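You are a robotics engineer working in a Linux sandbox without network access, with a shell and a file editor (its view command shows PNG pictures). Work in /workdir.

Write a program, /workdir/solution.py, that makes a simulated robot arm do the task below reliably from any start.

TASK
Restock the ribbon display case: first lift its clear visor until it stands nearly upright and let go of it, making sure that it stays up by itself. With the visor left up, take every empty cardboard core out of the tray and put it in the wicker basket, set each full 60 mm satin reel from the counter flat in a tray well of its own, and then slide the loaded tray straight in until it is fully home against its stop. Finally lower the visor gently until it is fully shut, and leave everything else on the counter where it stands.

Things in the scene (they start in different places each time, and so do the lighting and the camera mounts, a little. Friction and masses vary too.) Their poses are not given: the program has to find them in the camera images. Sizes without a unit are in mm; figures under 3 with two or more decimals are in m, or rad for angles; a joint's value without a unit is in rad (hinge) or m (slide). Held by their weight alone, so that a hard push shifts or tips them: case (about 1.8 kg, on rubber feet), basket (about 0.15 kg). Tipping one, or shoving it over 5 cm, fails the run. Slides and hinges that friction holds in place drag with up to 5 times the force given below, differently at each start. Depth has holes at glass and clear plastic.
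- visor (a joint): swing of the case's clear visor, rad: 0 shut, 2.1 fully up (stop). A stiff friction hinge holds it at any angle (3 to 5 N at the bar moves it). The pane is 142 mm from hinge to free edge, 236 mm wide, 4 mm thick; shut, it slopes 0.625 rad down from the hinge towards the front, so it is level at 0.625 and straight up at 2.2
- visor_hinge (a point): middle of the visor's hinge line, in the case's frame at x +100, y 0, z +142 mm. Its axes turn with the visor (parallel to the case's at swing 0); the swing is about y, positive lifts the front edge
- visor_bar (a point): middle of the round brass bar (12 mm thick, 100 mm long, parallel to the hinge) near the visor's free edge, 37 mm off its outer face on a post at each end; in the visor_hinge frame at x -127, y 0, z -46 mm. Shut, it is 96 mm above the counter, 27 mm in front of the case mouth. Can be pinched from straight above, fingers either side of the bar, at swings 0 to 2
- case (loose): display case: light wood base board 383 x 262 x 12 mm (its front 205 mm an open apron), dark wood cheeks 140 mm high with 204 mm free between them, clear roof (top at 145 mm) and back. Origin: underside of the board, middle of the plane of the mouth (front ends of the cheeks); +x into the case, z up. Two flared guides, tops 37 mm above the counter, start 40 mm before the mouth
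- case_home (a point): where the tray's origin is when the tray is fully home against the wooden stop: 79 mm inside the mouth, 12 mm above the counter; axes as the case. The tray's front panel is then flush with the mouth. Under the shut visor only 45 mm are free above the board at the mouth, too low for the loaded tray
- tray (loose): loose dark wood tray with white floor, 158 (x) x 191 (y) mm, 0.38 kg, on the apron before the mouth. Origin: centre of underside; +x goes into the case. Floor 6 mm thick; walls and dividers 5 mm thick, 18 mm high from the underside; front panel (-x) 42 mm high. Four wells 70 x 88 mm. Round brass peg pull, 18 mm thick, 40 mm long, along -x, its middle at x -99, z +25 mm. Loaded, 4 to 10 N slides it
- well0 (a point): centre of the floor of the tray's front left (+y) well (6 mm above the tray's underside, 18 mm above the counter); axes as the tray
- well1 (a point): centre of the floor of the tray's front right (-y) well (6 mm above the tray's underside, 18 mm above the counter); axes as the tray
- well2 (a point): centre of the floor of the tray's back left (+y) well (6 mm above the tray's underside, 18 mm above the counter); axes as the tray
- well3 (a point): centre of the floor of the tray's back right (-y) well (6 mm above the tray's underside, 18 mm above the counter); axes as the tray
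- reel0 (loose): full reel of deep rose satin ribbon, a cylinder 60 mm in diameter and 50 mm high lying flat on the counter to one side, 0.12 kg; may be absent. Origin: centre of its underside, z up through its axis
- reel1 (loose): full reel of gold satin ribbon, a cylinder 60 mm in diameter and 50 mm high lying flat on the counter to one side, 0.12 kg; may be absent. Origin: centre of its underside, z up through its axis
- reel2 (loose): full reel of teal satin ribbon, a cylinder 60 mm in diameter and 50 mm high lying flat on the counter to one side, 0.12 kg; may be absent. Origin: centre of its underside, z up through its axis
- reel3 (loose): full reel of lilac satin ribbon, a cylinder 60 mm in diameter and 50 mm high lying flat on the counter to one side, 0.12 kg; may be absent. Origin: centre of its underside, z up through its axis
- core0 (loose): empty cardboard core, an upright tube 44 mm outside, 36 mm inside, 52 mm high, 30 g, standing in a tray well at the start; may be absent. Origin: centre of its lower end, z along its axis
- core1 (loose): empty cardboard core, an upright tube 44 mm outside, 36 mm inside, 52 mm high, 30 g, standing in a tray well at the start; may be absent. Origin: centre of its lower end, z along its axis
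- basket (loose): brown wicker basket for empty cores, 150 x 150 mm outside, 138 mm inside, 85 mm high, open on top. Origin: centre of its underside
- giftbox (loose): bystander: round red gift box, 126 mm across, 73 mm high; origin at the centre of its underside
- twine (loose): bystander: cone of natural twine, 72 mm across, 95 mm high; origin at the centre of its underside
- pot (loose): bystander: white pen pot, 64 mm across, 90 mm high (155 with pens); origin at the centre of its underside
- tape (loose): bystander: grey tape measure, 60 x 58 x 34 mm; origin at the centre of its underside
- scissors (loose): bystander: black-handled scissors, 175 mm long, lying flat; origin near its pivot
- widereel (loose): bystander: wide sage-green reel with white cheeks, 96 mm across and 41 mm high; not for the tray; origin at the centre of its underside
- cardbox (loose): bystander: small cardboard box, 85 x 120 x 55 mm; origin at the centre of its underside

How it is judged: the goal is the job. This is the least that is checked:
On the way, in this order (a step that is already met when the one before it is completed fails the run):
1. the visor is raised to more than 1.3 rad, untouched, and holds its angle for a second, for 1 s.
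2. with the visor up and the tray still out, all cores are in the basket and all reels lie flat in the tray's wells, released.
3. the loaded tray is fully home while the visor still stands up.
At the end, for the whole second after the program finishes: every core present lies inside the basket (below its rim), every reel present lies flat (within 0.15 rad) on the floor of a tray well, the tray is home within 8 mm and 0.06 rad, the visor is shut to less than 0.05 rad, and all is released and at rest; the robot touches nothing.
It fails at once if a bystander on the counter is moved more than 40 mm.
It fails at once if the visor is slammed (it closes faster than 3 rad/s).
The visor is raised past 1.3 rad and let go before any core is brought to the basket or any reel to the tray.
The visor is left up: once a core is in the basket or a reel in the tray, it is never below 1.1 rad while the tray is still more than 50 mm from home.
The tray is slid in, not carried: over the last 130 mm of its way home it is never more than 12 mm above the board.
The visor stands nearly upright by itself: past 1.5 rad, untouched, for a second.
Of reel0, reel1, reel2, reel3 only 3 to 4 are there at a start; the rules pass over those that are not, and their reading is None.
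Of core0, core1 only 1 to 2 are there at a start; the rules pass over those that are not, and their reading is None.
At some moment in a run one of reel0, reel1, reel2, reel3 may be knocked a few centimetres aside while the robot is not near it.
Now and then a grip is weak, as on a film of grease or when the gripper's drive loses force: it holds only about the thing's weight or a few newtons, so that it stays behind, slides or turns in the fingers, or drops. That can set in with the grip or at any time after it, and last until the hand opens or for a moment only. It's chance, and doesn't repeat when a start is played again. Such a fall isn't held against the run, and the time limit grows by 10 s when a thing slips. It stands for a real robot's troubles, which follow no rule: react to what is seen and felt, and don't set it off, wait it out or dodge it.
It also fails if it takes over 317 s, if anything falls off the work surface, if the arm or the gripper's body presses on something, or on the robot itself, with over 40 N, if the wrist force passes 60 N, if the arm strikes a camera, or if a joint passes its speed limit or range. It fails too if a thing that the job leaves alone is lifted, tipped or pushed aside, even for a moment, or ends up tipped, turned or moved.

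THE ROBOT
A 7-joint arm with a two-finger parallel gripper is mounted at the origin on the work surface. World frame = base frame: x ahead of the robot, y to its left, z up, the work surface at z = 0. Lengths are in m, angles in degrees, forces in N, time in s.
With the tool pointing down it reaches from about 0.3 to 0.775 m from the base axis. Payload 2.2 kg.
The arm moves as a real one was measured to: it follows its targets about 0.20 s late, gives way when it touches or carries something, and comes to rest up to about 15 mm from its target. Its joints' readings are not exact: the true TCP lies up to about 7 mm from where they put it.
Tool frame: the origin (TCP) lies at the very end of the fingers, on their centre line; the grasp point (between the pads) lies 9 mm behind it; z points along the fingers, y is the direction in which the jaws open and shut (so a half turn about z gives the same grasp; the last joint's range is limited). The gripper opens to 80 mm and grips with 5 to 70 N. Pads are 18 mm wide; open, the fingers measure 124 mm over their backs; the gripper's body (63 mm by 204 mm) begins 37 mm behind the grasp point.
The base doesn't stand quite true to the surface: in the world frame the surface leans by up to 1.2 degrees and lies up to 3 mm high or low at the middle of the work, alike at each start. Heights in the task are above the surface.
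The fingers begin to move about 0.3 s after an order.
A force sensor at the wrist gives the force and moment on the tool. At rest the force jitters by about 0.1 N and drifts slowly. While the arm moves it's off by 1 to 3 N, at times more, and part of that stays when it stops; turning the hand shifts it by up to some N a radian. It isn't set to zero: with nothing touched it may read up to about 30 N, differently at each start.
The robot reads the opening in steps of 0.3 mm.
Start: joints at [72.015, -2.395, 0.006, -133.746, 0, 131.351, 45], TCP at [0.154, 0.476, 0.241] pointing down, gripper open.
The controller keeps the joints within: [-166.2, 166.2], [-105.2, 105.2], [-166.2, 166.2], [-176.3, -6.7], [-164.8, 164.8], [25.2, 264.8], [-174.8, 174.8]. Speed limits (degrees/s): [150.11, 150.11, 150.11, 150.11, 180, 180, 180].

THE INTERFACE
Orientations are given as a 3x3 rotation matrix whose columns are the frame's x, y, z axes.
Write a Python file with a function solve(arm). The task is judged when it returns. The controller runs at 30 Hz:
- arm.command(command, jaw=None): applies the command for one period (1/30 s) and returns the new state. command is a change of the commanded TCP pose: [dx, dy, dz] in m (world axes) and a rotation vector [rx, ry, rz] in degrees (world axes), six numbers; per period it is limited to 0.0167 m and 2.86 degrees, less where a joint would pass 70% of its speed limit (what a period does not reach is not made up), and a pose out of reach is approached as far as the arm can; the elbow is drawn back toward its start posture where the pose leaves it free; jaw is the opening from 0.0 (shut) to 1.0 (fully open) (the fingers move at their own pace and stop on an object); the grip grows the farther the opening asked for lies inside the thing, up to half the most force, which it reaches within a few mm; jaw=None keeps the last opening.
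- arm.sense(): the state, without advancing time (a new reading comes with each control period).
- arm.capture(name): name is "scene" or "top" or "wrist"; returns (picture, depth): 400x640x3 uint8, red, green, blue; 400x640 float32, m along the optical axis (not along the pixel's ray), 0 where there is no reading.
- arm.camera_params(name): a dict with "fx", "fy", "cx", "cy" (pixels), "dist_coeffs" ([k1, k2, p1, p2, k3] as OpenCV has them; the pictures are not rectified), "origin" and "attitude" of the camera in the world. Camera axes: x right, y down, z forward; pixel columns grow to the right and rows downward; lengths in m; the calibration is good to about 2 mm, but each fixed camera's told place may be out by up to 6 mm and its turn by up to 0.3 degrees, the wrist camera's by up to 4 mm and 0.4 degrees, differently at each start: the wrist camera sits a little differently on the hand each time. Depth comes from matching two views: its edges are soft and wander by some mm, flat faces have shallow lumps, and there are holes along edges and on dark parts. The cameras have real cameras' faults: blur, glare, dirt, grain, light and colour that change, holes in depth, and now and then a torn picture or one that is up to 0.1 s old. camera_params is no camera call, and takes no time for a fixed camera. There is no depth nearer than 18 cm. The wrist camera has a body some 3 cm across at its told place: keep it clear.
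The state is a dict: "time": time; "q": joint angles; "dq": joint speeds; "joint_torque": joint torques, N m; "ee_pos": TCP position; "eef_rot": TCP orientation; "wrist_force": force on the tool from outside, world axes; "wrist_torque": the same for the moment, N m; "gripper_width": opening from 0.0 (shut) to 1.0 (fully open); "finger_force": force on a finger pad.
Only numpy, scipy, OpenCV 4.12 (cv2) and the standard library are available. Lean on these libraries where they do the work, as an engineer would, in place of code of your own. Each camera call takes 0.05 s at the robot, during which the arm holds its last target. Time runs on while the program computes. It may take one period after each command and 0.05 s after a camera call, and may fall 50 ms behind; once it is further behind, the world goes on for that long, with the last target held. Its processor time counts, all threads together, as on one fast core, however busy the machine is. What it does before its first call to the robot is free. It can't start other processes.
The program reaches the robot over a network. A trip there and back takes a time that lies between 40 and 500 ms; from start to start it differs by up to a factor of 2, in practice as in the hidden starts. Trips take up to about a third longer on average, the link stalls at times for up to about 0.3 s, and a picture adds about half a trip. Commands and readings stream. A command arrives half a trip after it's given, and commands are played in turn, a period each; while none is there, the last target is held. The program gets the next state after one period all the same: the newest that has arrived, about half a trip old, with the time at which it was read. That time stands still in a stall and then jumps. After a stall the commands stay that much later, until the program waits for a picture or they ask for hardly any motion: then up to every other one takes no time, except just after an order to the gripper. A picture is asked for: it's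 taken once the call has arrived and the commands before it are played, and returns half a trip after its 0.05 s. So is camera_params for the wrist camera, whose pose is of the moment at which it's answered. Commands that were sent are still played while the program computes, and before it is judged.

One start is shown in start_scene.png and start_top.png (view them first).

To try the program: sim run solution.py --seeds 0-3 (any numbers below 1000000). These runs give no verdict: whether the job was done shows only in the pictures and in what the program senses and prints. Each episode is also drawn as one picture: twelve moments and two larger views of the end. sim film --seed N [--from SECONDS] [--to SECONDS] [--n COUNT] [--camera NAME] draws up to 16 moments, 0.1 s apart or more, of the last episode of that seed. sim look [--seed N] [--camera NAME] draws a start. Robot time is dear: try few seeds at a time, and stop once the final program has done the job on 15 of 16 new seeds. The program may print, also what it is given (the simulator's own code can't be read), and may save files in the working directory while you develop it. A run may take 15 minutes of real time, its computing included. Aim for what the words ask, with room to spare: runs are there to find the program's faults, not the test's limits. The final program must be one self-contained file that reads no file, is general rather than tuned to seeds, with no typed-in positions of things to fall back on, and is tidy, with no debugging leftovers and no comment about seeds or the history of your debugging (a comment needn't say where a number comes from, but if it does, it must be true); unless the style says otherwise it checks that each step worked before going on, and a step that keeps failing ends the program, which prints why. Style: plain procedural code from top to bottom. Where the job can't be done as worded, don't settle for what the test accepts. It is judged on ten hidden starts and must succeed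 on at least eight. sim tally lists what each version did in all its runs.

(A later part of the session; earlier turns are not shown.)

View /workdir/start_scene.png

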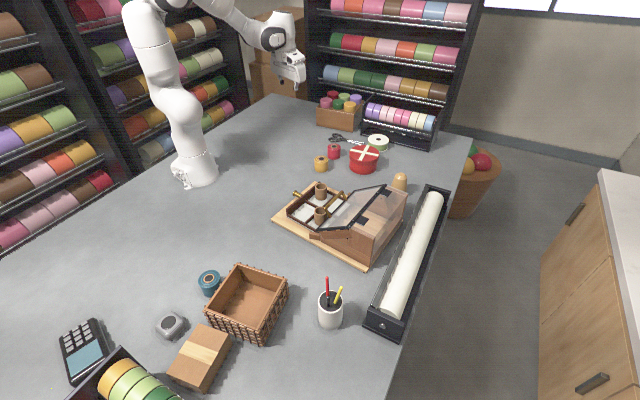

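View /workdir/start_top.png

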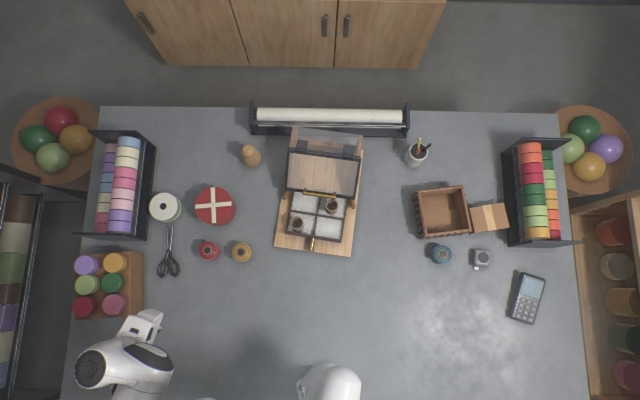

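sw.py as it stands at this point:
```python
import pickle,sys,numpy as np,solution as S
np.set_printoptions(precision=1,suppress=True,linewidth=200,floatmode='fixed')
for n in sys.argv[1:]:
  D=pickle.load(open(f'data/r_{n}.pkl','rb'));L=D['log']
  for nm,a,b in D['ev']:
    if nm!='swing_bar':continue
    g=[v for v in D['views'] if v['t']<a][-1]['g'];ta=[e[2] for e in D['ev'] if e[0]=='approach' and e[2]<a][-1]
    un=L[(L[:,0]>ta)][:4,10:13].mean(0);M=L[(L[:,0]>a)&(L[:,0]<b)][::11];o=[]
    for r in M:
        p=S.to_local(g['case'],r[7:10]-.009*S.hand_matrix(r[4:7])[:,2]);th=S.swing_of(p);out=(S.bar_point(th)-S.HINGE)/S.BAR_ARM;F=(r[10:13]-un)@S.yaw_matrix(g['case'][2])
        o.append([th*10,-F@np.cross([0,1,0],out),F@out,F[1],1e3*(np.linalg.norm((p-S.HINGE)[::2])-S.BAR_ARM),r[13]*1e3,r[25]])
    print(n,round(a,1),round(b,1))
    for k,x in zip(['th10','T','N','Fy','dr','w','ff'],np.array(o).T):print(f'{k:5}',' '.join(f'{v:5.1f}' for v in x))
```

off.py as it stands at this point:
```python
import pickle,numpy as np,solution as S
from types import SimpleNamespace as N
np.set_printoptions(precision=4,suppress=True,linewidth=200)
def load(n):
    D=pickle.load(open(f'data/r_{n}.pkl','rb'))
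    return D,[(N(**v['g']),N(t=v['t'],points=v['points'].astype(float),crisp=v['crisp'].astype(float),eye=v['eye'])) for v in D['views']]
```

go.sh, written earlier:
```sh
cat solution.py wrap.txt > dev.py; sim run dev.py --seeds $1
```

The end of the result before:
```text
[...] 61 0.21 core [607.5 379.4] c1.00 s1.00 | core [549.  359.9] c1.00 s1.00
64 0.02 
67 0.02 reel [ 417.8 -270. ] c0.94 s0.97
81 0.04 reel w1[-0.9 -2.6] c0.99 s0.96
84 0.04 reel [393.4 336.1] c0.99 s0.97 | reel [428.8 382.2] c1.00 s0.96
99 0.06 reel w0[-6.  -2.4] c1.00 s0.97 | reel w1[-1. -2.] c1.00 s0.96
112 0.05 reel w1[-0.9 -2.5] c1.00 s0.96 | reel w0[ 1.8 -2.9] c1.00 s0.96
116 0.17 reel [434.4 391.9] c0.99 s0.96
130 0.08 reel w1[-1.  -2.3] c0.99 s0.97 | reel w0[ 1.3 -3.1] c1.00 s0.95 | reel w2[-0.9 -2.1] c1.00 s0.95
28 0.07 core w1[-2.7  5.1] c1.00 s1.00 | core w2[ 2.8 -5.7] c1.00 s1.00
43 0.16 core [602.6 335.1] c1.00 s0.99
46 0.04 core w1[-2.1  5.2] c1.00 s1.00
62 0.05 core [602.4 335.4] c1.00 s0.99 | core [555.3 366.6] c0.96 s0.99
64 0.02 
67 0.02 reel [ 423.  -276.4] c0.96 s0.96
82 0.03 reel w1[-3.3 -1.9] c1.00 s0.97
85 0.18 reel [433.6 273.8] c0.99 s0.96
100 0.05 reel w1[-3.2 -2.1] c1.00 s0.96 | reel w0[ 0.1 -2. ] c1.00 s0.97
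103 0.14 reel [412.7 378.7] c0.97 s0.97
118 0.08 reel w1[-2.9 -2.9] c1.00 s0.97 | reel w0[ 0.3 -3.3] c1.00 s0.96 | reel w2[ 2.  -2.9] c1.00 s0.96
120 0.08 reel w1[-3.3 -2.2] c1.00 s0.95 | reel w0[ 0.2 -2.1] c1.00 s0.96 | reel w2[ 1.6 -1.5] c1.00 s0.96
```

```bash
cd /workdir; time sh go.sh 4-7 > o.txt; grep -v -e plan_grasp -e 'reels seated' -e measure_basket o.txt | cut -c1-200; python3 sw.py $(grep -oP 'r_\K0\.\d+' o.txt) | grep -v -e ^Fy -e ^w -e ^N
```

```text
seed 4: ran (168.17 s, 3.19 s of it while the program computed)
  peaks (forces smoothed over 0.04 s; joint_speed as a share of its limit): {'wrist_N': 7.03, 'joint_speed': 0.61}
  printed:
    [   5.8]    measure_tray case [ 634.   -21.9 -175.4] tray-in-case [-78.1   0.6] -74 z 10.1
    [   9.1]    measure_bar [-27.4   0.   96.5] off [-0.2  0.  -0.1]
    [   9.1] visor at 0.004 rad
    [  12.8]    approach  [0.3 0.2 1.6] 2.7s
    [  19.8]    swing_bar [107.4  -2.5 273.6]
    [  24.5]    approach  [-1.8  0.2  1.2] 3.9s
    [  26.3]    measure_bar [106.2   0.  277.9] off [0.  0.  0.9]
    [  26.3] visor at 1.964 rad
    [  27.7]    measure_bar [106.1   0.  278. ] off [0.  0.  1.1]
    [  30.9]    measure_tray case [ 634.   -22.1 -174.4] tray-in-case [-78.    0.8] -76 z 10.3
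    [  30.9]    find_things core w2[ 2.4 -5.8] z45 t0.01 c1.00 s1.00 | core w1[-2.9  5.7] z45 t0.00 c1.00 s1.00
    [  35.4]    approach  [-0.9 -0.1  1.3] 3.0s
    [  43.6]    approach  [-0.4 -0.4  1.5] 3.9s
    [  47.2]    find_things core [602.8 339.8] z33 t0.01 c1.00 s1.00
    [  51.1]    measure_tray case [ 634.   -22.6 -179.1] tray-in-case [-78.    0.8] -71 z 10.1
    [  51.1]    find_things core w1[-1.   5.4] z45 t0.01 c1.00 s1.00
    [  55.6]    approach  [0.6 0.1 1.5] 3.0s
    [  63.8]    approach  [0.5 0.5 1.4] 3.3s
    [  67.6]    find_things core [604.3 338.7] z32 t0.01 c1.00 s1.00 | core [550.9 373.9] z32 t0.01 c1.00 s1.00
    [  70.3]    measure_tray case [ 633.8  -22.6 -178.6] tray-in-case [-77.7   0.7] -73 z 10.2
    [  70.3]    find_things none
    [  73.3]    find_things reel [ 423.  -275.2] z26 t0.00 c1.00 s0.95
    [  77.2]    approach  [-0.1  0.   0.2] 2.6s
    [  84.9]    approach contact [ 0.3 -0.1  2.1] 3.0s
    [  88.7]    measure_tray case [ 633.9  -22.4 -177.3] tray-in-case [-77.5   0.7] -71 z 10.2
    [  88.7]    find_things reel w1[ 0.8 -1. ] z44 t0.00 c0.99 s0.96
    [  91.6]    find_things reel [434.  274.4] z26 t0.01 c1.00 s0.96
    [  95.7]    approach  [0.5 0.4 1.5] 2.9s
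    [ 103.5]    approach contact [1.  0.2 2.5] 3.0s
    [ 106.9]    measure_tray case [ 633.8  -22.2 -176. ] tray-in-case [-77.4   0.8] -73 z 10.2
    [ 106.9]    find_things reel w0[ 1.2 -0.5] z44 t0.01 c1.00 s0.96 | reel w1[ 1.4 -1. ] z44 t0.00 c1.00 s0.95
    [ 110.6]    find_things reel [412.7 379.4] z26 t0.00 c1.00 s0.95
    [ 114.5]    approach  [0.2 0.1 0.7] 2.7s
    [ 122.5]    approach contact [0.3 0.1 2. ] 2.9s
    [ 126.5]    measure_tray case [ 634.1  -21.7 -172.3] tray-in-case [-77.6   0.3] -77 z 10.2
    [ 126.5]    find_things reel w2[1.4 0.2] z44 t0.00 c1.00 s0.97 | reel w0[ 1.3 -0. ] z44 t0.01 c1.00 s0.96 | reel w1[ 1.3 -1.1] z45 t0.01 c1.00 s0.96
    [ 127.9]    measure_tray case [ 634.   -21.9 -173.2] tray-in-case [-77.5   0.7] -77 z 10.2
    [ 127.9] tray 156.5 mm from home, turned -0.077 rad
    [ 132.0]    approach  [0.9 0.1 1.4] 2.7s
    [ 143.1]    measure_tray case [ 633.8  -22.  -174.8] tray-in-case [81.6 -0.6] -4 z 10.2
    [ 143.1] tray -2.6 mm from home, turned -0.004 rad
    [ 150.2]    measure_bar [106.    0.  277.8] off [0.  0.  0.8]
    [ 150.2] visor at 1.963 rad
    [ 154.4]    approach  [-1.  -0.   1.5] 3.3s
    [ 161.8]    swing_bar [-20.9   2.3  83.6]
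    [ 165.0]    approach  [ 0.5 -0.1 -1.4] 2.3s
    [ 166.8]    measure_bar [-27.6   0.   96.8] off [-0.2  0.  -0.1]
    [ 166.8] visor at 0.007 rad
    [ 166.8] done
    /workdir/data/r_0.31706.pkl
seed 5: ran (180.26 s, 5.97 s of it while the program computed)
  peaks (forces smoothed over 0.04 s; joint_speed as a share of its limit): {'wrist_N': 10.71, 'joint_speed': 0.62}
  printed:
    [   5.5]    measure_tray case [ 641.7   17.2 -105.6] tray-in-case [-83.5  -2.9] -82 z 10.
    [   8.8]    measure_bar [-28.2   0.   96.2] off [-1.   0.  -0.3]
    [   8.8] visor at 0.005 rad
    [  12.6]    approach  [0.3 0.2 1.6] 2.7s
    [  19.6]    swing_bar [109.4  -1.2 272.7]
    [  24.9]    approach  [-2.  0.  2.] 4.5s
    [  26.8]    measure_bar [107.2   0.  277.6] off [0.  0.  0.7]
    [  26.8] visor at 1.971 rad
    [  28.2]    measure_bar [107.2   0.  277.7] off [0.  0.  0.8]
    [  31.5]    measure_tray case [ 653.1   15.5 -107.5] tray-in-case [-83.3  -2.5] -82 z 10.1
    [  31.5]    find_things core w1[-4.4 -0.4] z45 t0.01 c1.00 s1.00 | core w2[-7.1 13.5] z45 t0.01 c1.00 s1.00
    [  35.0]    approach  [-0.2 -0.3  1.3] 2.0s
    [  43.7]    approach  [ 1.4  1.5 -0.3] 3.7s
    [  48.5]    find_things none
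    [  51.5]    measure_tray case [ 653.4   15.6 -105.4] tray-in-case [-83.5  -2.8] -85 z 10.
    [  51.5]    find_things core w2[-7.2 13. ] z45 t0.01 c1.00 s1.00
    [  55.4]    approach  [-0.2 -0.   0.6] 2.5s
    [  57.1] a core slipped from the fingers
    [  59.2]    measure_tray case [ 653.    16.  -108.1] tray-in-case [-83.3  -2.6] -79 z 10.1
    [  59.2]    find_things core w2[-2.1 16.8] z44 t0.01 c1.00 s1.00
    [  63.4]    approach  [0.6 0.  1.5] 2.7s
    [  69.8]    approach contact [-0.4 -0.6 28.2] 2.1s
    [  73.1]    find_things none
    [  76.3]    measure_tray case [ 653.3   15.8 -106.5] tray-in-case [-83.4  -2.9] -82 z 10.1
    [  76.3]    find_things none
    [  78.0]    find_things none
    [  80.4]    find_things reel [412.  274.3] z26 t0.00 c1.00 s0.96
    [  84.7]    approach  [0.6 0.4 1.4] 2.9s
    [  92.4]    approach contact [0.4 0.2 2.5] 3.0s
    [  96.2]    measure_tray case [ 652.9   15.4 -109.2] tray-in-case [-82.8  -2.6] -80 z 10.1
    [  96.2]    find_things reel w0[ 1.  -0.7] z44 t0.01 c1.00 s0.96
    [  99.8]    find_things reel [ 410.4 -273.4] z26 t0.00 c1.00 s0.96
    [ 103.6]    approach  [ 0.2 -0.1  0.2] 2.5s
    [ 111.3]    approach contact [ 0.2 -0.1  5.1] 2.8s
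    [ 114.9]    measure_tray case [ 653.1   15.6 -106.5] tray-in-case [-83.1  -2.6] -82 z 10.1
    [ 114.9]    find_things reel w0[ 1.3 -0.9] z44 t0.00 c1.00 s0.95 | reel w1[ 0.6 -0.7] z44 t0.01 c1.00 s0.96
    [ 118.2]    find_things reel [417.7 391.7] z26 t0.00 c0.97 s0.97
    [ 122.3]    approach  [0.3 0.8 1.4] 2.9s
    [ 129.9]    approach contact [0.4 0.2 2.1] 2.7s
    [ 133.2]    measure_tray case [ 652.9   15.7 -106.5] tray-in-case [-82.7  -2.4] -82 z 10.1
    [ 133.2]    find_things reel w2[1.6 0.2] z44 t0.01 c1.00 s0.96 | reel w0[ 0.7 -1. ] z44 t0.00 c1.00 s0.95 | reel w1[ 0.2 -0.5] z44 t0.00 c1.00 s0.96
    [ 137.1]    find_things reel [ 445.8 -419. ] z26 t0.01 c1.00 s0.95
    [ 141.3]    approach  [ 0.1 -0.7  1.4] 3.0s
    [ 149.4]    approach contact [ 0.6 -0.   1.5] 3.0s
    [ 153.2]    measure_tray case [ 653.2   15.5 -105.9] tray-in-case [-82.9  -2.6] -83 z 10.1
    [ 153.2]    find_things reel w3[3.2 0.7] z44 t0.00 c1.00 s0.95 | reel w2[ 1.7 -0.5] z44 t0.01 c1.00 s0.97 | reel w0[ 1.3 -1. ] z44 t0.00 c1.00 s0.97 | reel w1[ 0.2 -0.7] z44 t0.00 c1.00 s0.97
    [ 157.6]    search_counter []
    [ 161.9]    find_things none
    [ 166.1]    search_counter []
    [ 170.3]    find_things none
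    [ 174.2]    search_counter []
    [ 178.3]    find_things none
    [ 178.3] stopped: a reel or core is missing and cannot be found
    /workdir/data/r_0.32578.pkl
seed 6: ran (168.81 s, 3.85 s of it while the program computed)
  peaks (forces smoothed over 0.04 s; joint_speed as a share of its limit): {'wrist_N': 10.33, 'joint_speed': 0.62}
  printed:
    [   5.8]    measure_tray case [634.7 -32.7 -27. ] tray-in-case [-83.2  -7.9] 66 z 9.2
    [   9.2]    measure_bar [-27.8   0.   96.2] off [-0.6  0.  -0.2]
    [   9.2] visor at 0.003 rad
    [  12.9]    approach  [ 0.6 -0.   1.6] 2.6s
    [  20.1]    swing_bar [112.   -2.5 271.4]
    [  24.3]    approach  [-2.   0.1 -1.5] 3.4s
    [  26.2]    measure_bar [110.6   0.  277.1] off [0.  0.  0.4]
    [  26.2] visor at 1.997 rad
    [  27.7]    measure_bar [110.6   0.  277. ] off [0.  0.  0.4]
    [  31.1]    measure_tray case [635.  -32.9 -27.7] tray-in-case [-83.3  -7.9] 66 z 9.3
    [  31.1]    find_things core w1[-1.6  4.6] z45 t0.01 c1.00 s1.00
    [  35.5]    approach  [-1.1 -0.2  1.3] 2.9s
    [  44.5]    approach  [-0.4 -0.2  1.4] 3.9s
    [  49.3]    find_things core [586.  349.8] z32 t0.01 c1.00 s1.00
    [  52.3]    measure_tray case [635.1 -33.6 -27.2] tray-in-case [-83.5  -7.9] 64 z 9.2
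    [  52.3]    find_things none
    [  55.2]    find_things reel [ 440.9 -208.5] z26 t0.01 c1.00 s0.96
    [  59.4]    approach  [ 0.2 -0.2  1.2] 2.7s
    [  66.2]    approach contact [ 0.2 -0.   2.2] 2.8s
    [  70.4]    measure_tray case [634.9 -33.9 -29.2] tray-in-case [-83.4  -7.8] 67 z 9.2
    [  70.4]    find_things reel w1[-0.6 -1.6] z44 t0.00 c0.96 s0.95
    [  73.5]    find_things reel [439.1 283.9] z26 t0.01 c0.99 s0.95 | reel [426.5 371.9] z26 t0.00 c1.00 s0.96
    [  77.5]    approach  [-0.1  0.1  0.8] 2.7s
    [  85.7]    approach contact [ 1.7 -0.3  0.2] 3.3s
    [  89.3]    measure_tray case [634.7 -33.5 -28.7] tray-in-case [-83.2  -7.9] 66 z 9.
    [  89.3]    find_things reel w0[ 2.  -4.1] z44 t0.00 c0.97 s0.96 | reel w1[-0.8 -1.1] z44 t0.01 c1.00 s0.96
    [  92.7]    find_things reel [ 405.5 -392.7] z26 t0.00 c1.00 s0.97
    [  96.7]    approach  [ 0.2 -0.2  0.6] 2.8s
    [ 105.0]    approach contact [-2.   0.6  2.8] 3.4s
    [ 109.4]    measure_tray case [635.  -33.4 -28.3] tray-in-case [-83.3  -7.9] 67 z 9.2
    [ 109.4]    find_things reel w0[ 2.2 -4.5] z44 t0.00 c1.00 s0.96 | reel w3[-1.1 -0. ] z44 t0.00 c1.00 s0.95 | reel w1[-0.5 -1.5] z44 t0.01 c0.99 s0.96
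    [ 113.1]    find_things reel [424.8 372.7] z26 t0.00 c0.99 s0.96
    [ 116.7]    approach  [0.  0.2 1. ] 2.4s
    [ 124.7]    approach contact [0.1 0.  5.2] 2.9s
    [ 128.3]    measure_tray case [634.8 -33.6 -29.6] tray-in-case [-83.1  -7.8] 67 z 9.2
    [ 128.3]    find_things reel w2[ 1.3 -0.3] z44 t0.01 c1.00 s0.96 | reel w0[ 2.2 -4.6] z44 t0.01 c1.00 s0.97 | reel w3[-0.9 -0.2] z44 t0.01 c1.00 s0.95 | reel w1[-0.7 -1.2] z44 t0.00 c0.99 s0.95
    [ 129.8]    measure_tray case [634.7 -33.5 -27.4] tray-in-case [-83.   -7.7] 65 z 9.3
    [ 129.8] tray 162.0 mm from home, turned 0.065 rad
    [ 134.1]    approach  [ 1.  -0.1  1.4] 2.7s
    [ 145.4]    measure_tray case [634.8 -33.7 -29.9] tray-in-case [80.6 -2.2] 8 z 9.2
    [ 145.4] tray -1.6 mm from home, turned 0.008 rad
    [ 150.0]    measure_bar [110.6   0.  277.1] off [0.  0.  0.4]
    [ 150.0] visor at 1.997 rad
    [ 154.7]    approach  [0.3 0.1 1.4] 3.8s
    [ 162.3]    swing_bar [-22.1   2.3  82.7]
    [ 165.5]    approach  [ 0.8 -0.  -1.2] 2.3s
    [ 167.5]    measure_bar [-27.8   0.   96.2] off [-0.7  0.  -0.2]
    [ 167.5] visor at 0.004 rad
    [ 167.5] done
    /workdir/data/r_0.35298.pkl
seed 7: ran (144.82 s, 3.09 s of it while the program computed)
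  peaks (forces smoothed over 0.04 s; joint_speed as a share of its limit): {'wrist_N': 13.01, 'joint_speed': 0.59}
  printed:
    [   5.4]    measure_tray case [641.2  22.9   6.9] tray-in-case [-78.6   2.7] 30 z 8.6
    [   8.7]    measure_bar [-28.1   0.   96.3] off [-0.9  0.  -0.3]
    [   8.7] visor at 0.005 rad
    [  12.3]    approach  [-0.1  0.   1.3] 2.6s
    [  19.5]    swing_bar [108.1  -2.7 267.8]
    [  23.6]    approach  [-0.8 -0.  -1.4] 3.4s
    [  25.5]    measure_bar [106.3   0.  277.3] off [0.  0.  0.4]
    [  25.5] visor at 1.965 rad
    [  26.9]    measure_bar [106.3   0.  277.4] off [0.  0.  0.4]
    [  30.2]    measure_tray case [641.1  22.4   5.1] tray-in-case [-78.4   2.8] 29 z 8.6
    [  30.2]    find_things core w2[2.3 8.1] z45 t0.01 c1.00 s1.00
    [  34.5]    approach  [-0.8 -0.2  1.1] 2.8s
    [  43.1]    approach  [-0.6  0.3  1.4] 3.6s
    [  47.8]    find_things core [ 605.2 -357.7] z32 t0.01 c1.00 s1.00
    [  50.5]    measure_tray case [641.5  23.1   8.8] tray-in-case [-78.8   2.6] 26 z 8.5
    [  50.5]    find_things none
    [  53.4]    find_things reel [424.5 275.6] z26 t0.00 c0.94 s0.96
    [  57.3]    approach  [0.1 0.1 1. ] 2.6s
    [  65.2]    approach contact [1.4 0.1 1.6] 3.2s
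    [  68.9]    measure_tray case [641.3  22.9   6.7] tray-in-case [-78.2   2.8] 28 z 8.6
    [  68.9]    find_things reel w0[ 0.5 -0.6] z44 t0.00 c1.00 s0.96
    [  71.9]    find_things reel [ 371.9 -299.8] z26 t0.01 c1.00 s0.98
    [  75.8]    approach  [ 0.3 -0.6  1.3] 2.7s
    [  83.9]    approach contact [0.2 0.3 1.7] 2.8s
    [  87.4]    measure_tray case [641.2  22.4   4. ] tray-in-case [-78.1   2.8] 31 z 8.6
    [  87.4]    find_things reel w1[0.  0.9] z44 t0.01 c1.00 s0.96 | reel w0[ 0.6 -0.3] z44 t0.00 c1.00 s0.96
    [  90.7]    find_things reel [419.  383.8] z26 t0.01 c0.93 s0.96
    [  94.9]    approach  [0.2 0.8 1.4] 3.0s
    [ 102.6]    approach contact [0.5 0.  0.9] 2.9s
    [ 106.2]    measure_tray case [641.1  23.2   7.6] tray-in-case [-78.    2.8] 27 z 8.6
    [ 106.2]    find_things reel w2[ 1.3 -0.3] z44 t0.01 c1.00 s0.97 | reel w1[-0.1  0.4] z44 t0.01 c1.00 s0.96 | reel w0[ 0.4 -0.5] z44 t0.01 c1.00 s0.95
    [ 107.6]    measure_tray case [641.2  22.3   4.5] tray-in-case [-78.1   3. ] 29 z 8.6
    [ 107.6] tray 157.1 mm from home, turned 0.029 rad
    [ 111.9]    approach  [ 0.9 -0.   1.4] 2.7s
    [ 123.1]    measure_tray case [641.3  22.8   6. ] tray-in-case [81.3 -1. ] -0 z 8.6
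    [ 123.1] tray -2.3 mm from home, turned -0.000 rad
    [ 127.3]    measure_bar [106.1   0.  277.4] off [0.  0.  0.5]
    [ 127.3] visor at 1.963 rad
    [ 131.5]    approach  [-1.6  0.   1.4] 3.2s
    [ 138.8]    swing_bar [-22.    3.   82.8]
    [ 141.6]    approach  [ 0.2 -0.  -1.4] 1.8s
    [ 143.4]    measure_bar [-28.3   0.   96.4] off [-1.1  0.  -0.4]
    [ 143.4] visor at 0.006 rad
    [ 143.4] done
    /workdir/data/r_0.31253.pkl
seed 4 drawn, picture: /workdir/pics/film_32_4.png
seed 5 drawn, picture: /workdir/pics/film_32_5.png
seed 6 drawn, picture: /workdir/pics/film_32_6.png
seed 7 drawn, picture: /workdir/pics/film_32_7.png
4 run
0.31706 13.7 19.8
th10   -0.4  -0.4  -0.3   0.7   2.2   3.7   5.1   6.5   7.9   9.8  11.3  12.9  14.5  16.1  17.6  18.8  19.6
T      -1.7  -1.8   4.2   5.8   5.7   5.4   6.2   6.0   5.3   5.1   5.0   4.1   4.0   4.3   4.1   4.1   3.6
dr     -1.5  -1.6  -1.9  -2.3  -2.7  -3.0  -3.0  -2.9  -2.5  -1.6  -0.8   0.3   1.5   2.7   4.0   5.1   5.8
ff     16.2  16.8  17.0  14.5  14.4  14.4  14.4  14.4  14.4  13.3   9.7   6.7   6.5   6.5   6.5   6.5   6.5
0.31706 155.4 161.8
th10   19.7  19.6  19.4  18.1  16.6  15.0  13.4  11.8  10.2   8.6   7.2   6.0   4.5   3.0   1.6   0.7   0.1  -0.4
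T      -1.8  -0.1  -2.6  -3.3  -2.4  -2.2  -2.4  -2.5  -2.2  -2.2  -1.6  -2.8  -2.6  -3.3  -2.6  -2.7  -3.0  -2.9
dr      2.3   2.1   1.9   1.1  -0.1  -1.2  -2.2  -3.0  -3.6  -4.0  -3.7  -3.3  -2.7  -2.5  -2.2  -2.0  -1.7  -1.5
ff     16.5   8.8   6.8   6.9   7.2   7.6   7.7   7.5   7.4   8.4  11.3  14.1  14.7  14.7  14.6  14.7  14.7  14.7
0.32578 13.5 19.6
th10   -0.4  -0.4  -0.3   0.4   1.7   2.7   4.0   5.4   7.0   8.6  10.3  11.9  13.5  15.2  16.8  18.3  19.4
T      -3.1  -3.2   8.8   9.7   9.3   9.6  10.1   9.3   9.2   9.6   9.3   8.7   9.2   9.2   8.8   8.9   8.7
dr     -0.5  -0.6  -0.9  -1.2  -1.7  -2.0  -2.2  -2.3  -3.1  -3.5  -2.7  -2.6  -6.4  -3.7  -0.9   2.0   4.1
ff     16.3  16.9  17.1  14.6  14.5  14.5  14.5  14.5  14.4  14.4  12.6   9.0   6.7   6.8   6.8   6.8   6.7
0.35298 13.9 20.1
th10   -0.5  -0.5  -0.4   0.1   1.4   2.8   4.2   5.6   7.1   8.0   9.9  11.5  13.1  14.8  16.4  18.0  19.4
T      -2.8  -3.0   7.1   9.5   9.5   9.5   9.2   9.8   9.6  10.0   9.8   9.2   8.5   8.6   8.9   8.5   8.2
dr     -0.7  -0.7  -1.0  -1.4  -1.9  -2.3  -2.6  -2.8  -2.8  -2.8  -2.3  -1.7  -0.8   0.1   1.2   2.3   3.3
ff     16.3  16.6  17.1  14.8  14.5  14.5  14.5  14.5  14.5  14.5  12.7   9.5   7.4   6.7   6.7   6.7   6.7
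0.35298 155.6 162.3
th10   20.1  20.1  20.0  18.9  17.6  16.2  14.7  13.1  11.5  10.0   8.4   7.1   5.8   4.3   2.7   1.3   0.6  -0.1
T      -1.7  -1.8  -6.9  -7.4  -7.3  -7.9  -6.9  -7.4  -7.4  -7.2  -6.8  -6.6  -6.3  -7.3  -7.3  -7.2  -6.9  -7.4
dr      1.2   1.0   0.7   0.8   1.2   1.4   0.4  -0.4  -1.2  -1.7  -2.0  -1.8  -1.7  -1.6  -1.4  -1.0  -0.7  -0.4
ff     16.3  11.5   6.8   6.8   6.8   6.8   6.7   6.7   6.8   6.8   8.3  11.5  14.2  14.7  14.6  14.7  14.6  14.6
0.31253 13.3 19.5
th10   -0.7  -0.7  -0.7  -0.1   1.2   2.7   4.0   5.3   6.8   8.4  10.2  11.9  13.6  15.3  16.9  18.4  19.5
T      -0.1  -4.5   4.0   8.2   7.7   8.4   8.4   8.5   8.3   7.9   8.4   7.7   7.2   8.0   6.9   6.3   6.4
dr      0.3   0.3  -0.1  -0.6  -1.5  -2.5  -3.2  -3.8  -4.2  -4.4  -4.4  -4.0  -3.5  -2.7  -1.8  -0.9  -0.2
ff      6.5   6.2   7.4   6.7   9.0  12.2  13.6  14.4  14.4  14.4  12.4   8.9   6.6   6.6   6.6   6.7   6.6
0.31253 132.4 138.8
th10   19.7  19.7  19.7  19.1  17.8  16.3  14.7  13.0  11.3   9.5   7.9   6.7   5.2   3.5   1.9   0.8   0.0  -0.4
T      -2.5  -1.1  -3.3  -6.9  -5.8  -5.9  -6.0  -5.6  -5.2  -6.3  -5.2  -6.1  -6.6  -6.6  -6.6  -6.5  -5.9  -4.2
dr      0.4   0.4   0.0  -0.2   0.2   0.2  -0.8  -1.6  -2.3  -2.6  -2.7  -2.1  -1.6  -1.5  -1.0  -0.7  -0.4  -0.4
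ff     16.4  10.3   6.8   7.0   7.0   7.0   6.9   6.9   7.0   7.0   9.0  12.3  14.6  14.6  14.6  14.6  14.5  14.5

real	4m9.410s
user	0m0.028s
sys	0m0.009s
```

```bash
cd /workdir; grep measure_basket o.txt; cat >> off.py <<'E'
import cv2
def show(g,v,c,r=.13,zmax=.1,key='crisp'):
    P=getattr(v,key);k=2000;n=int(2*r*k);Z=np.full((n,n),-1.)
    i=((c[0]+r-P[:,0])*k).astype(int);j=((c[1]+r-P[:,1])*k).astype(int);ok=(i>=0)&(j>=0)&(i<n)&(j<n)
    np.maximum.at(Z,(i[ok],j[ok]),P[ok,2]);Z=cv2.dilate(Z,np.ones((2,2)))
    im=cv2.applyColorMap(np.clip(Z/zmax*255,0,255).astype('u1'),cv2.COLORMAP_TURBO);im[Z<0]=0
    cv2.putText(im,f"{v.t:.0f}",(5,20),0,.6,(255,255,255));return im
E
python3 - <<'E'
from off import *
D,V=load('0.32578')
cv2.imwrite('m.png',np.hstack([show(g,v,g.basket) for g,v in V if abs(v.eye[1]-g.basket[1])<.05 and v.eye[0]>.55][:3]))
E
```

View /workdir/m.png

View /workdir/pics/film_32_6.png

```text
    [  47.2]    measure_basket [ 575.9  350.5 -361.9]
    [  67.6]    measure_basket [ 575.7  350.2 -364.9]
    [  48.5]    measure_basket [590.6 373.2 -34. ]
    [  73.1]    measure_basket [592.6 374.3 -32.3]
    [ 161.9]    measure_basket [592.4 373.9 -34.8]
    [ 170.3]    measure_basket [592.5 373.8 -34.4]
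    [ 178.3]    measure_basket [592.3 373.8 -35.7]
    [  49.3]    measure_basket [558.6 349.  -64.3]
    [  47.8]    measure_basket [ 560.3 -367.2   99.4]
Traceback (most recent call last):
  File "<stdin>", line 3, in <module>
AttributeError: 'types.SimpleNamespace' object has no attribute 'basket'
```

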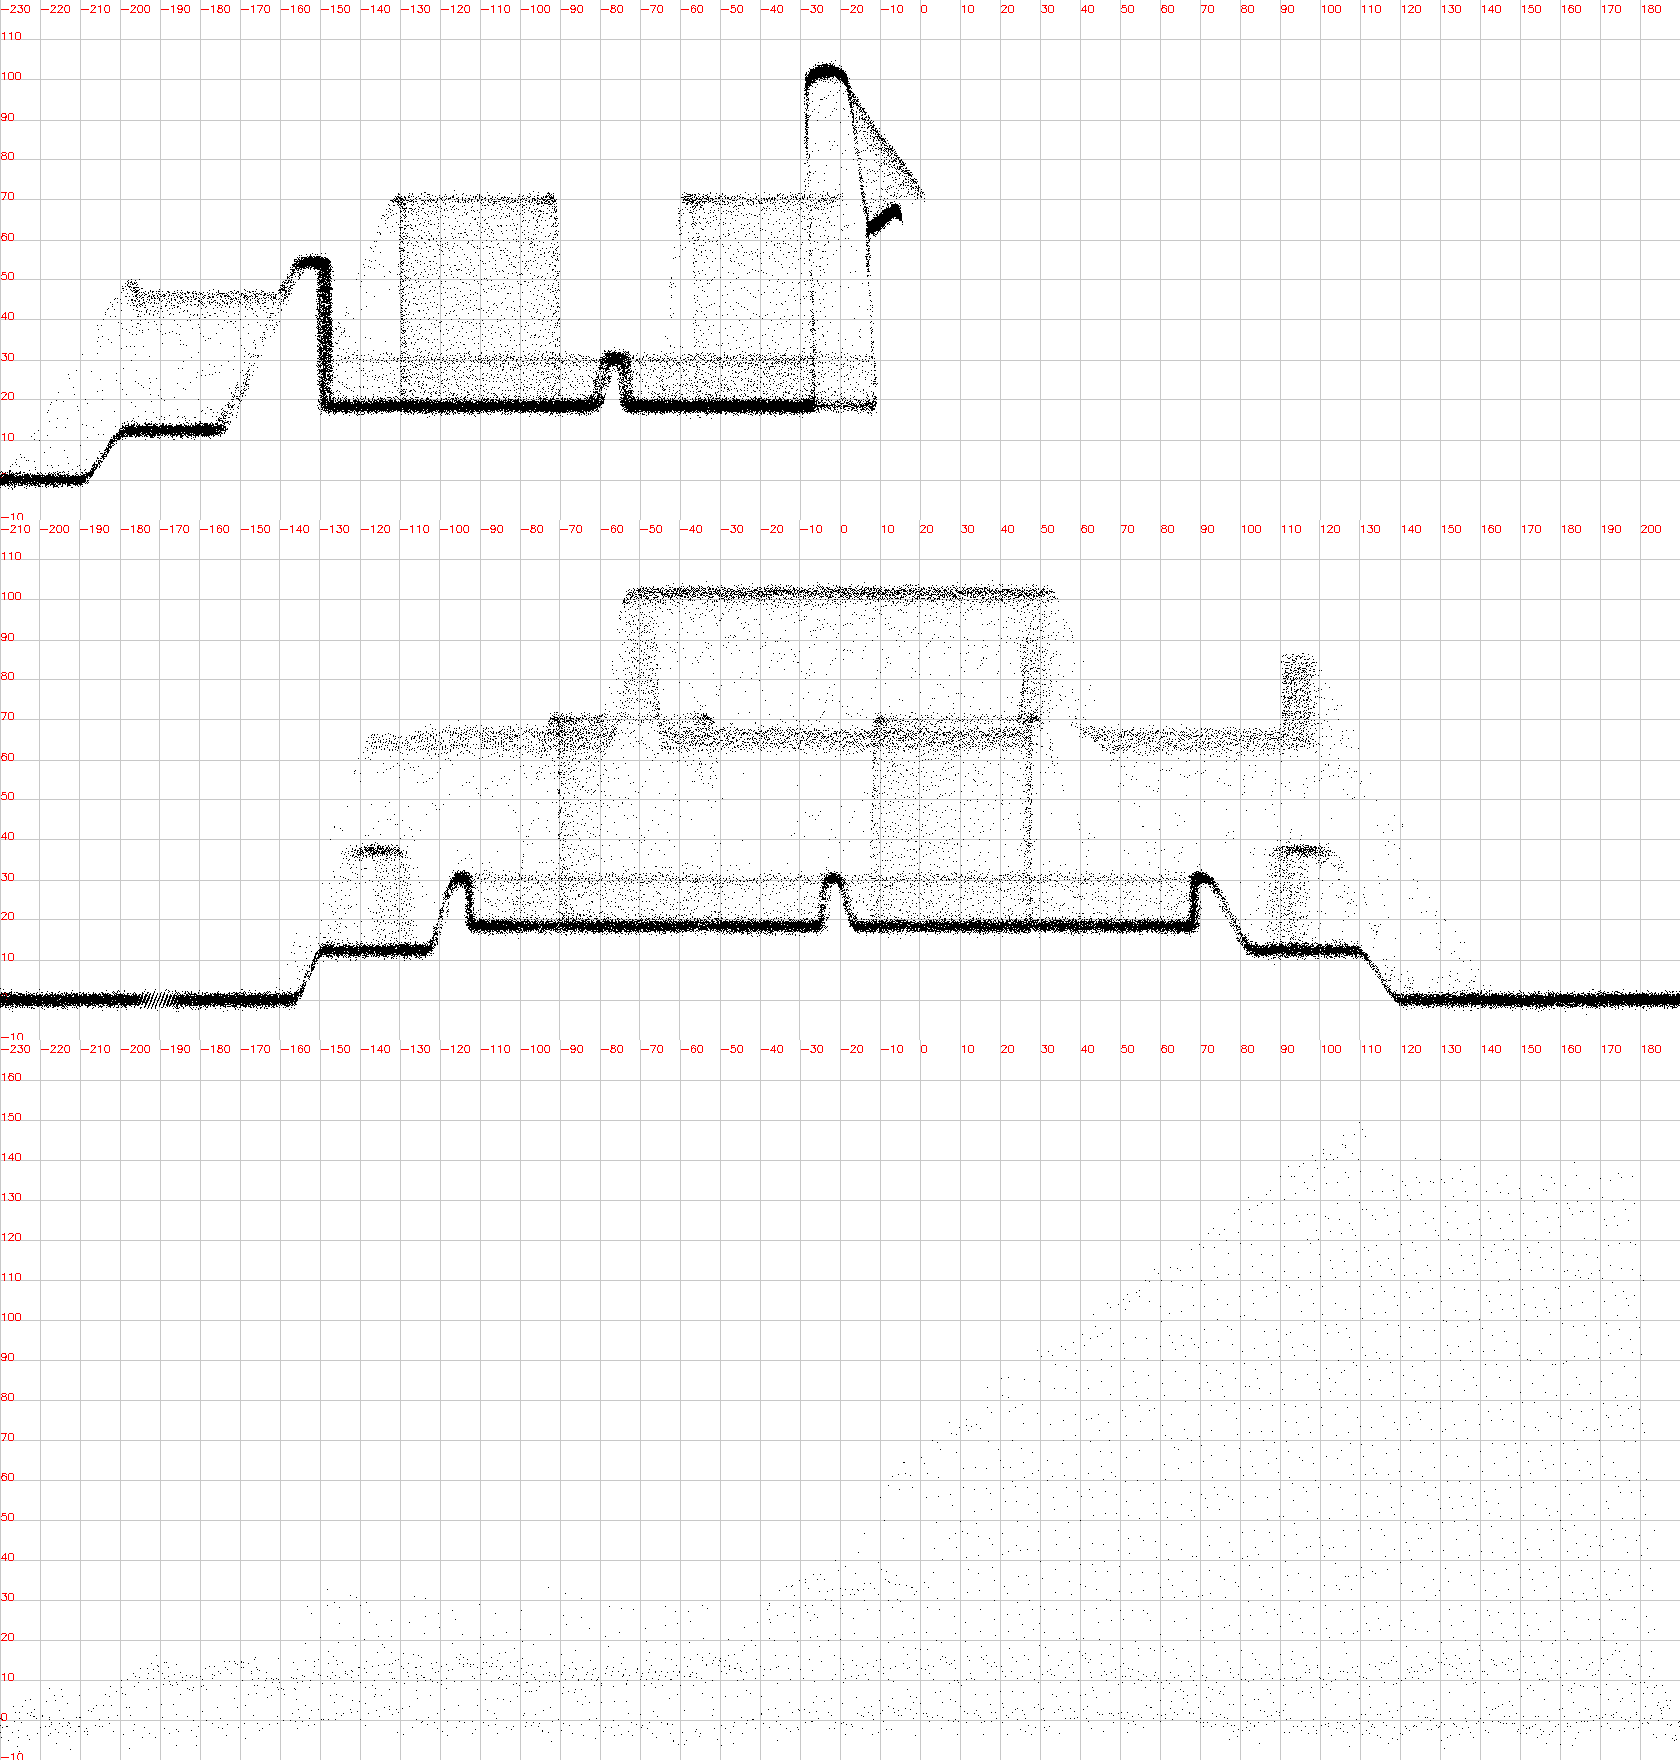

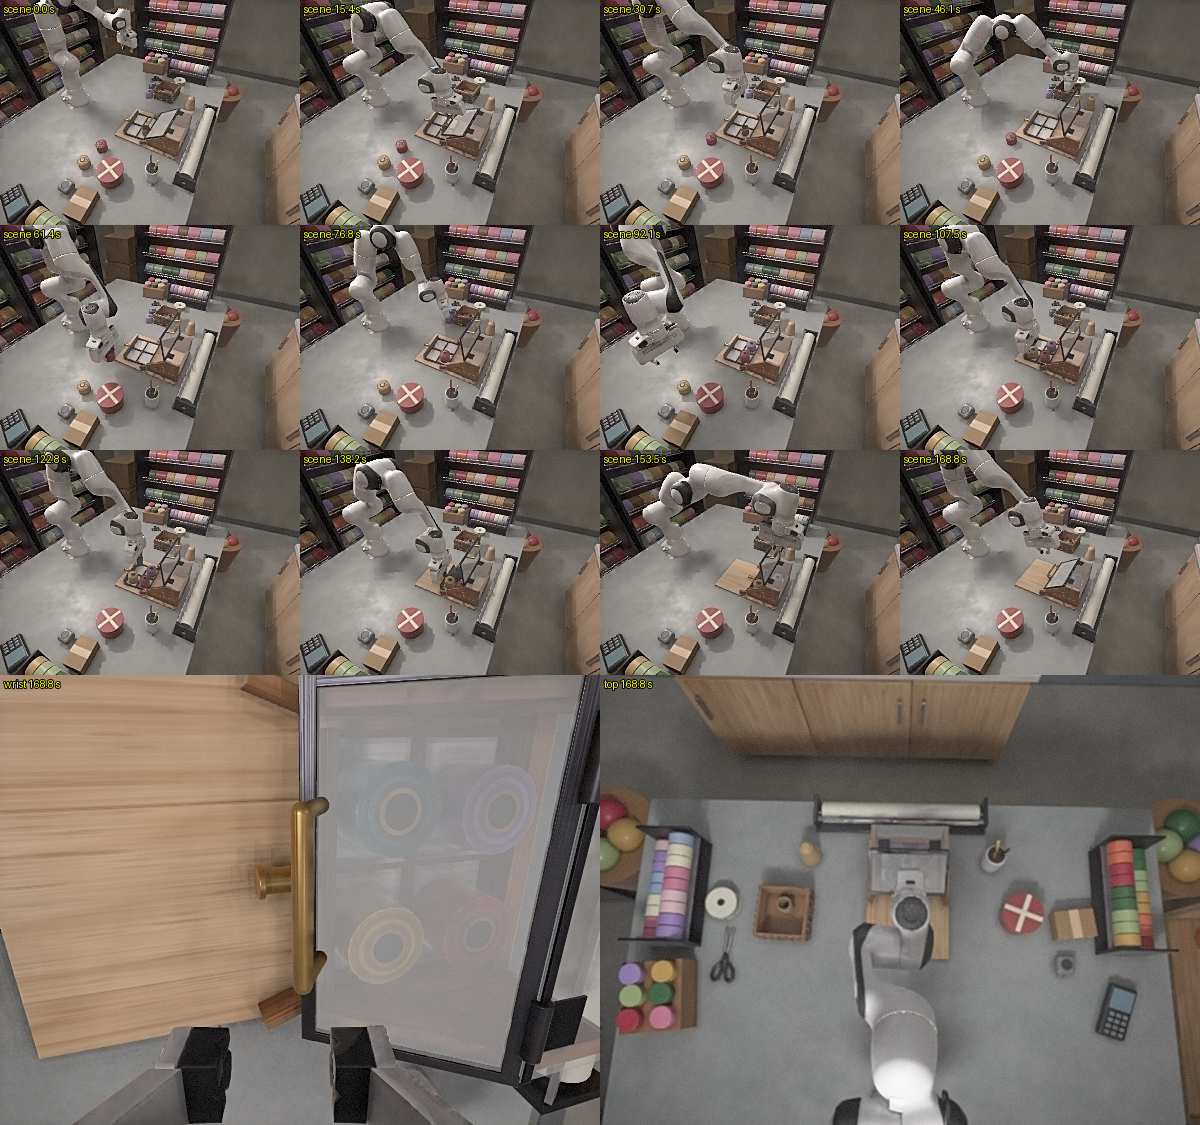

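```bash
cd /workdir; python3 - <<'E'
from off import *
D,V=load('0.32578')
W=[(g,v) for g,v in V[1:] if abs(v.eye[1]-g.basket[1])<.05 and v.eye[0]>.55][:3]
cv2.imwrite('m.png',np.hstack([show(g,v,g.basket) for g,v in W]))
fc=S.fit_cylinder
def f(p,k,c,a):
    r=fc(p,k,c,a);print('   ',len(p),k.name,r.centre,r.axis,round(r.cover,2),round(r.share,2));return r
S.fit_cylinder=f
for g,v in W[:1]: S.measure_basket(g,v);S.find_things(g,v,g.basket[:2],.09)
E
```

View /workdir/m.png

```text
    257 reel [0.6495 0.3741 0.0507] [0.7933 0.0042 0.6088] 0.12 0.42
    257 core [0.6412 0.3737 0.0567] [ 0.86   -0.0023  0.5103] 0.25 0.6
    284 reel [0.6455 0.3756 0.0611] [ 0.5772 -0.0129  0.8165] 0.13 0.54
    284 core [0.6396 0.3754 0.058 ] [ 0.8846 -0.019   0.466 ] 0.1 0.52
    284 reel [0.6531 0.3734 0.0536] [-0.556   0.0174  0.831 ] 0.09 0.39
    284 reel [0.6388 0.3774 0.0605] [-0.3474 -0.9115  0.2201] 0.17 0.51
    284 reel [0.6388 0.3774 0.0605] [-0.3474 -0.9116  0.22  ] 0.17 0.51
    284 reel [0.6397 0.3708 0.0599] [-0.3453  0.9148  0.2096] 0.17 0.52
    284 core [0.6274 0.3729 0.0717] [-0.9923  0.0115  0.1234] 0.0 0.64
    284 core [0.6327 0.3749 0.0715] [-0.9727 -0.2107  0.0977] 0.04 0.61
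    284 core [0.6353 0.3757 0.0748] [-0.0292 -0.9995  0.0087] 0.0 0.74
    284 core [0.6321 0.3725 0.0717] [-0.9605  0.2622  0.0935] 0.08 0.58
    79 reel [0.6702 0.3284 0.0577] [-0.9369  0.0387  0.3475] 0.0 1.0
    79 core [0.6711 0.3325 0.0817] [0.2753 0.7518 0.5992] 0.01 1.0
    79 reel [0.6702 0.3284 0.0577] [-0.9369  0.0387  0.3475] 0.0 1.0
    79 core [0.6711 0.3325 0.0817] [0.2753 0.7518 0.5992] 0.01 1.0
    79 reel [0.6824 0.3261 0.0765] [0.0455 0.9981 0.0415] 0.0 1.0
    79 reel [0.6739 0.3254 0.0631] [0.211  0.9633 0.1659] 0.12 1.0
    79 reel [0.6776 0.3262 0.0668] [ 0.0112 -0.9977  0.0666] 0.12 1.0
    79 reel [0.675  0.332  0.0638] [ 0.1446 -0.968   0.205 ] 0.12 1.0
    79 core [0.6747 0.3253 0.0797] [0.0443 0.9989 0.012 ] 0.0 1.0
    79 core [0.6703 0.3247 0.0708] [0.1683 0.9723 0.1624] 0.12 1.0
    79 core [0.6329 0.3271 0.0766] [-0.0506 -0.9987  0.0115] 0.0 1.0
    79 core [0.6678 0.3295 0.068 ] [ 0.1061 -0.9867  0.1233] 0.17 1.0
    70 reel [0.6677 0.4139 0.0539] [-0.8684  0.0174  0.4956] 0.0 1.0
    70 core [0.6399 0.4216 0.0767] [-0.0873 -0.7138  0.6948] 0.04 1.0
    70 reel [0.6677 0.4139 0.0539] [-0.8684  0.0174  0.4956] 0.0 1.0
    70 core [0.6399 0.4216 0.0767] [-0.0873 -0.7138  0.6948] 0.04 1.0
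    70 reel [0.6861 0.4103 0.0814] [0.0428 0.9878 0.1498] 0.0 1.0
    70 reel [0.675  0.412  0.0611] [0.1448 0.9833 0.1102] 0.12 0.97
    70 reel [0.6863 0.4187 0.0803] [0.0484 0.9941 0.0972] 0.0 1.0
    70 reel [0.6862 0.4183 0.0798] [0.0416 0.9981 0.0452] 0.0 1.0
    70 core [0.6346 0.4186 0.0807] [-0.0419 -0.9981  0.046 ] 0.0 1.0
    70 core [0.6348 0.4181 0.0873] [-0.0162 -0.9927  0.1196] 0.0 1.0
    70 core [0.6375 0.4175 0.0739] [0.0055 0.9991 0.0426] 0.12 1.0
    70 core [0.6366 0.4096 0.0756] [-0.0486  0.975   0.2166] 0.04 1.0
```

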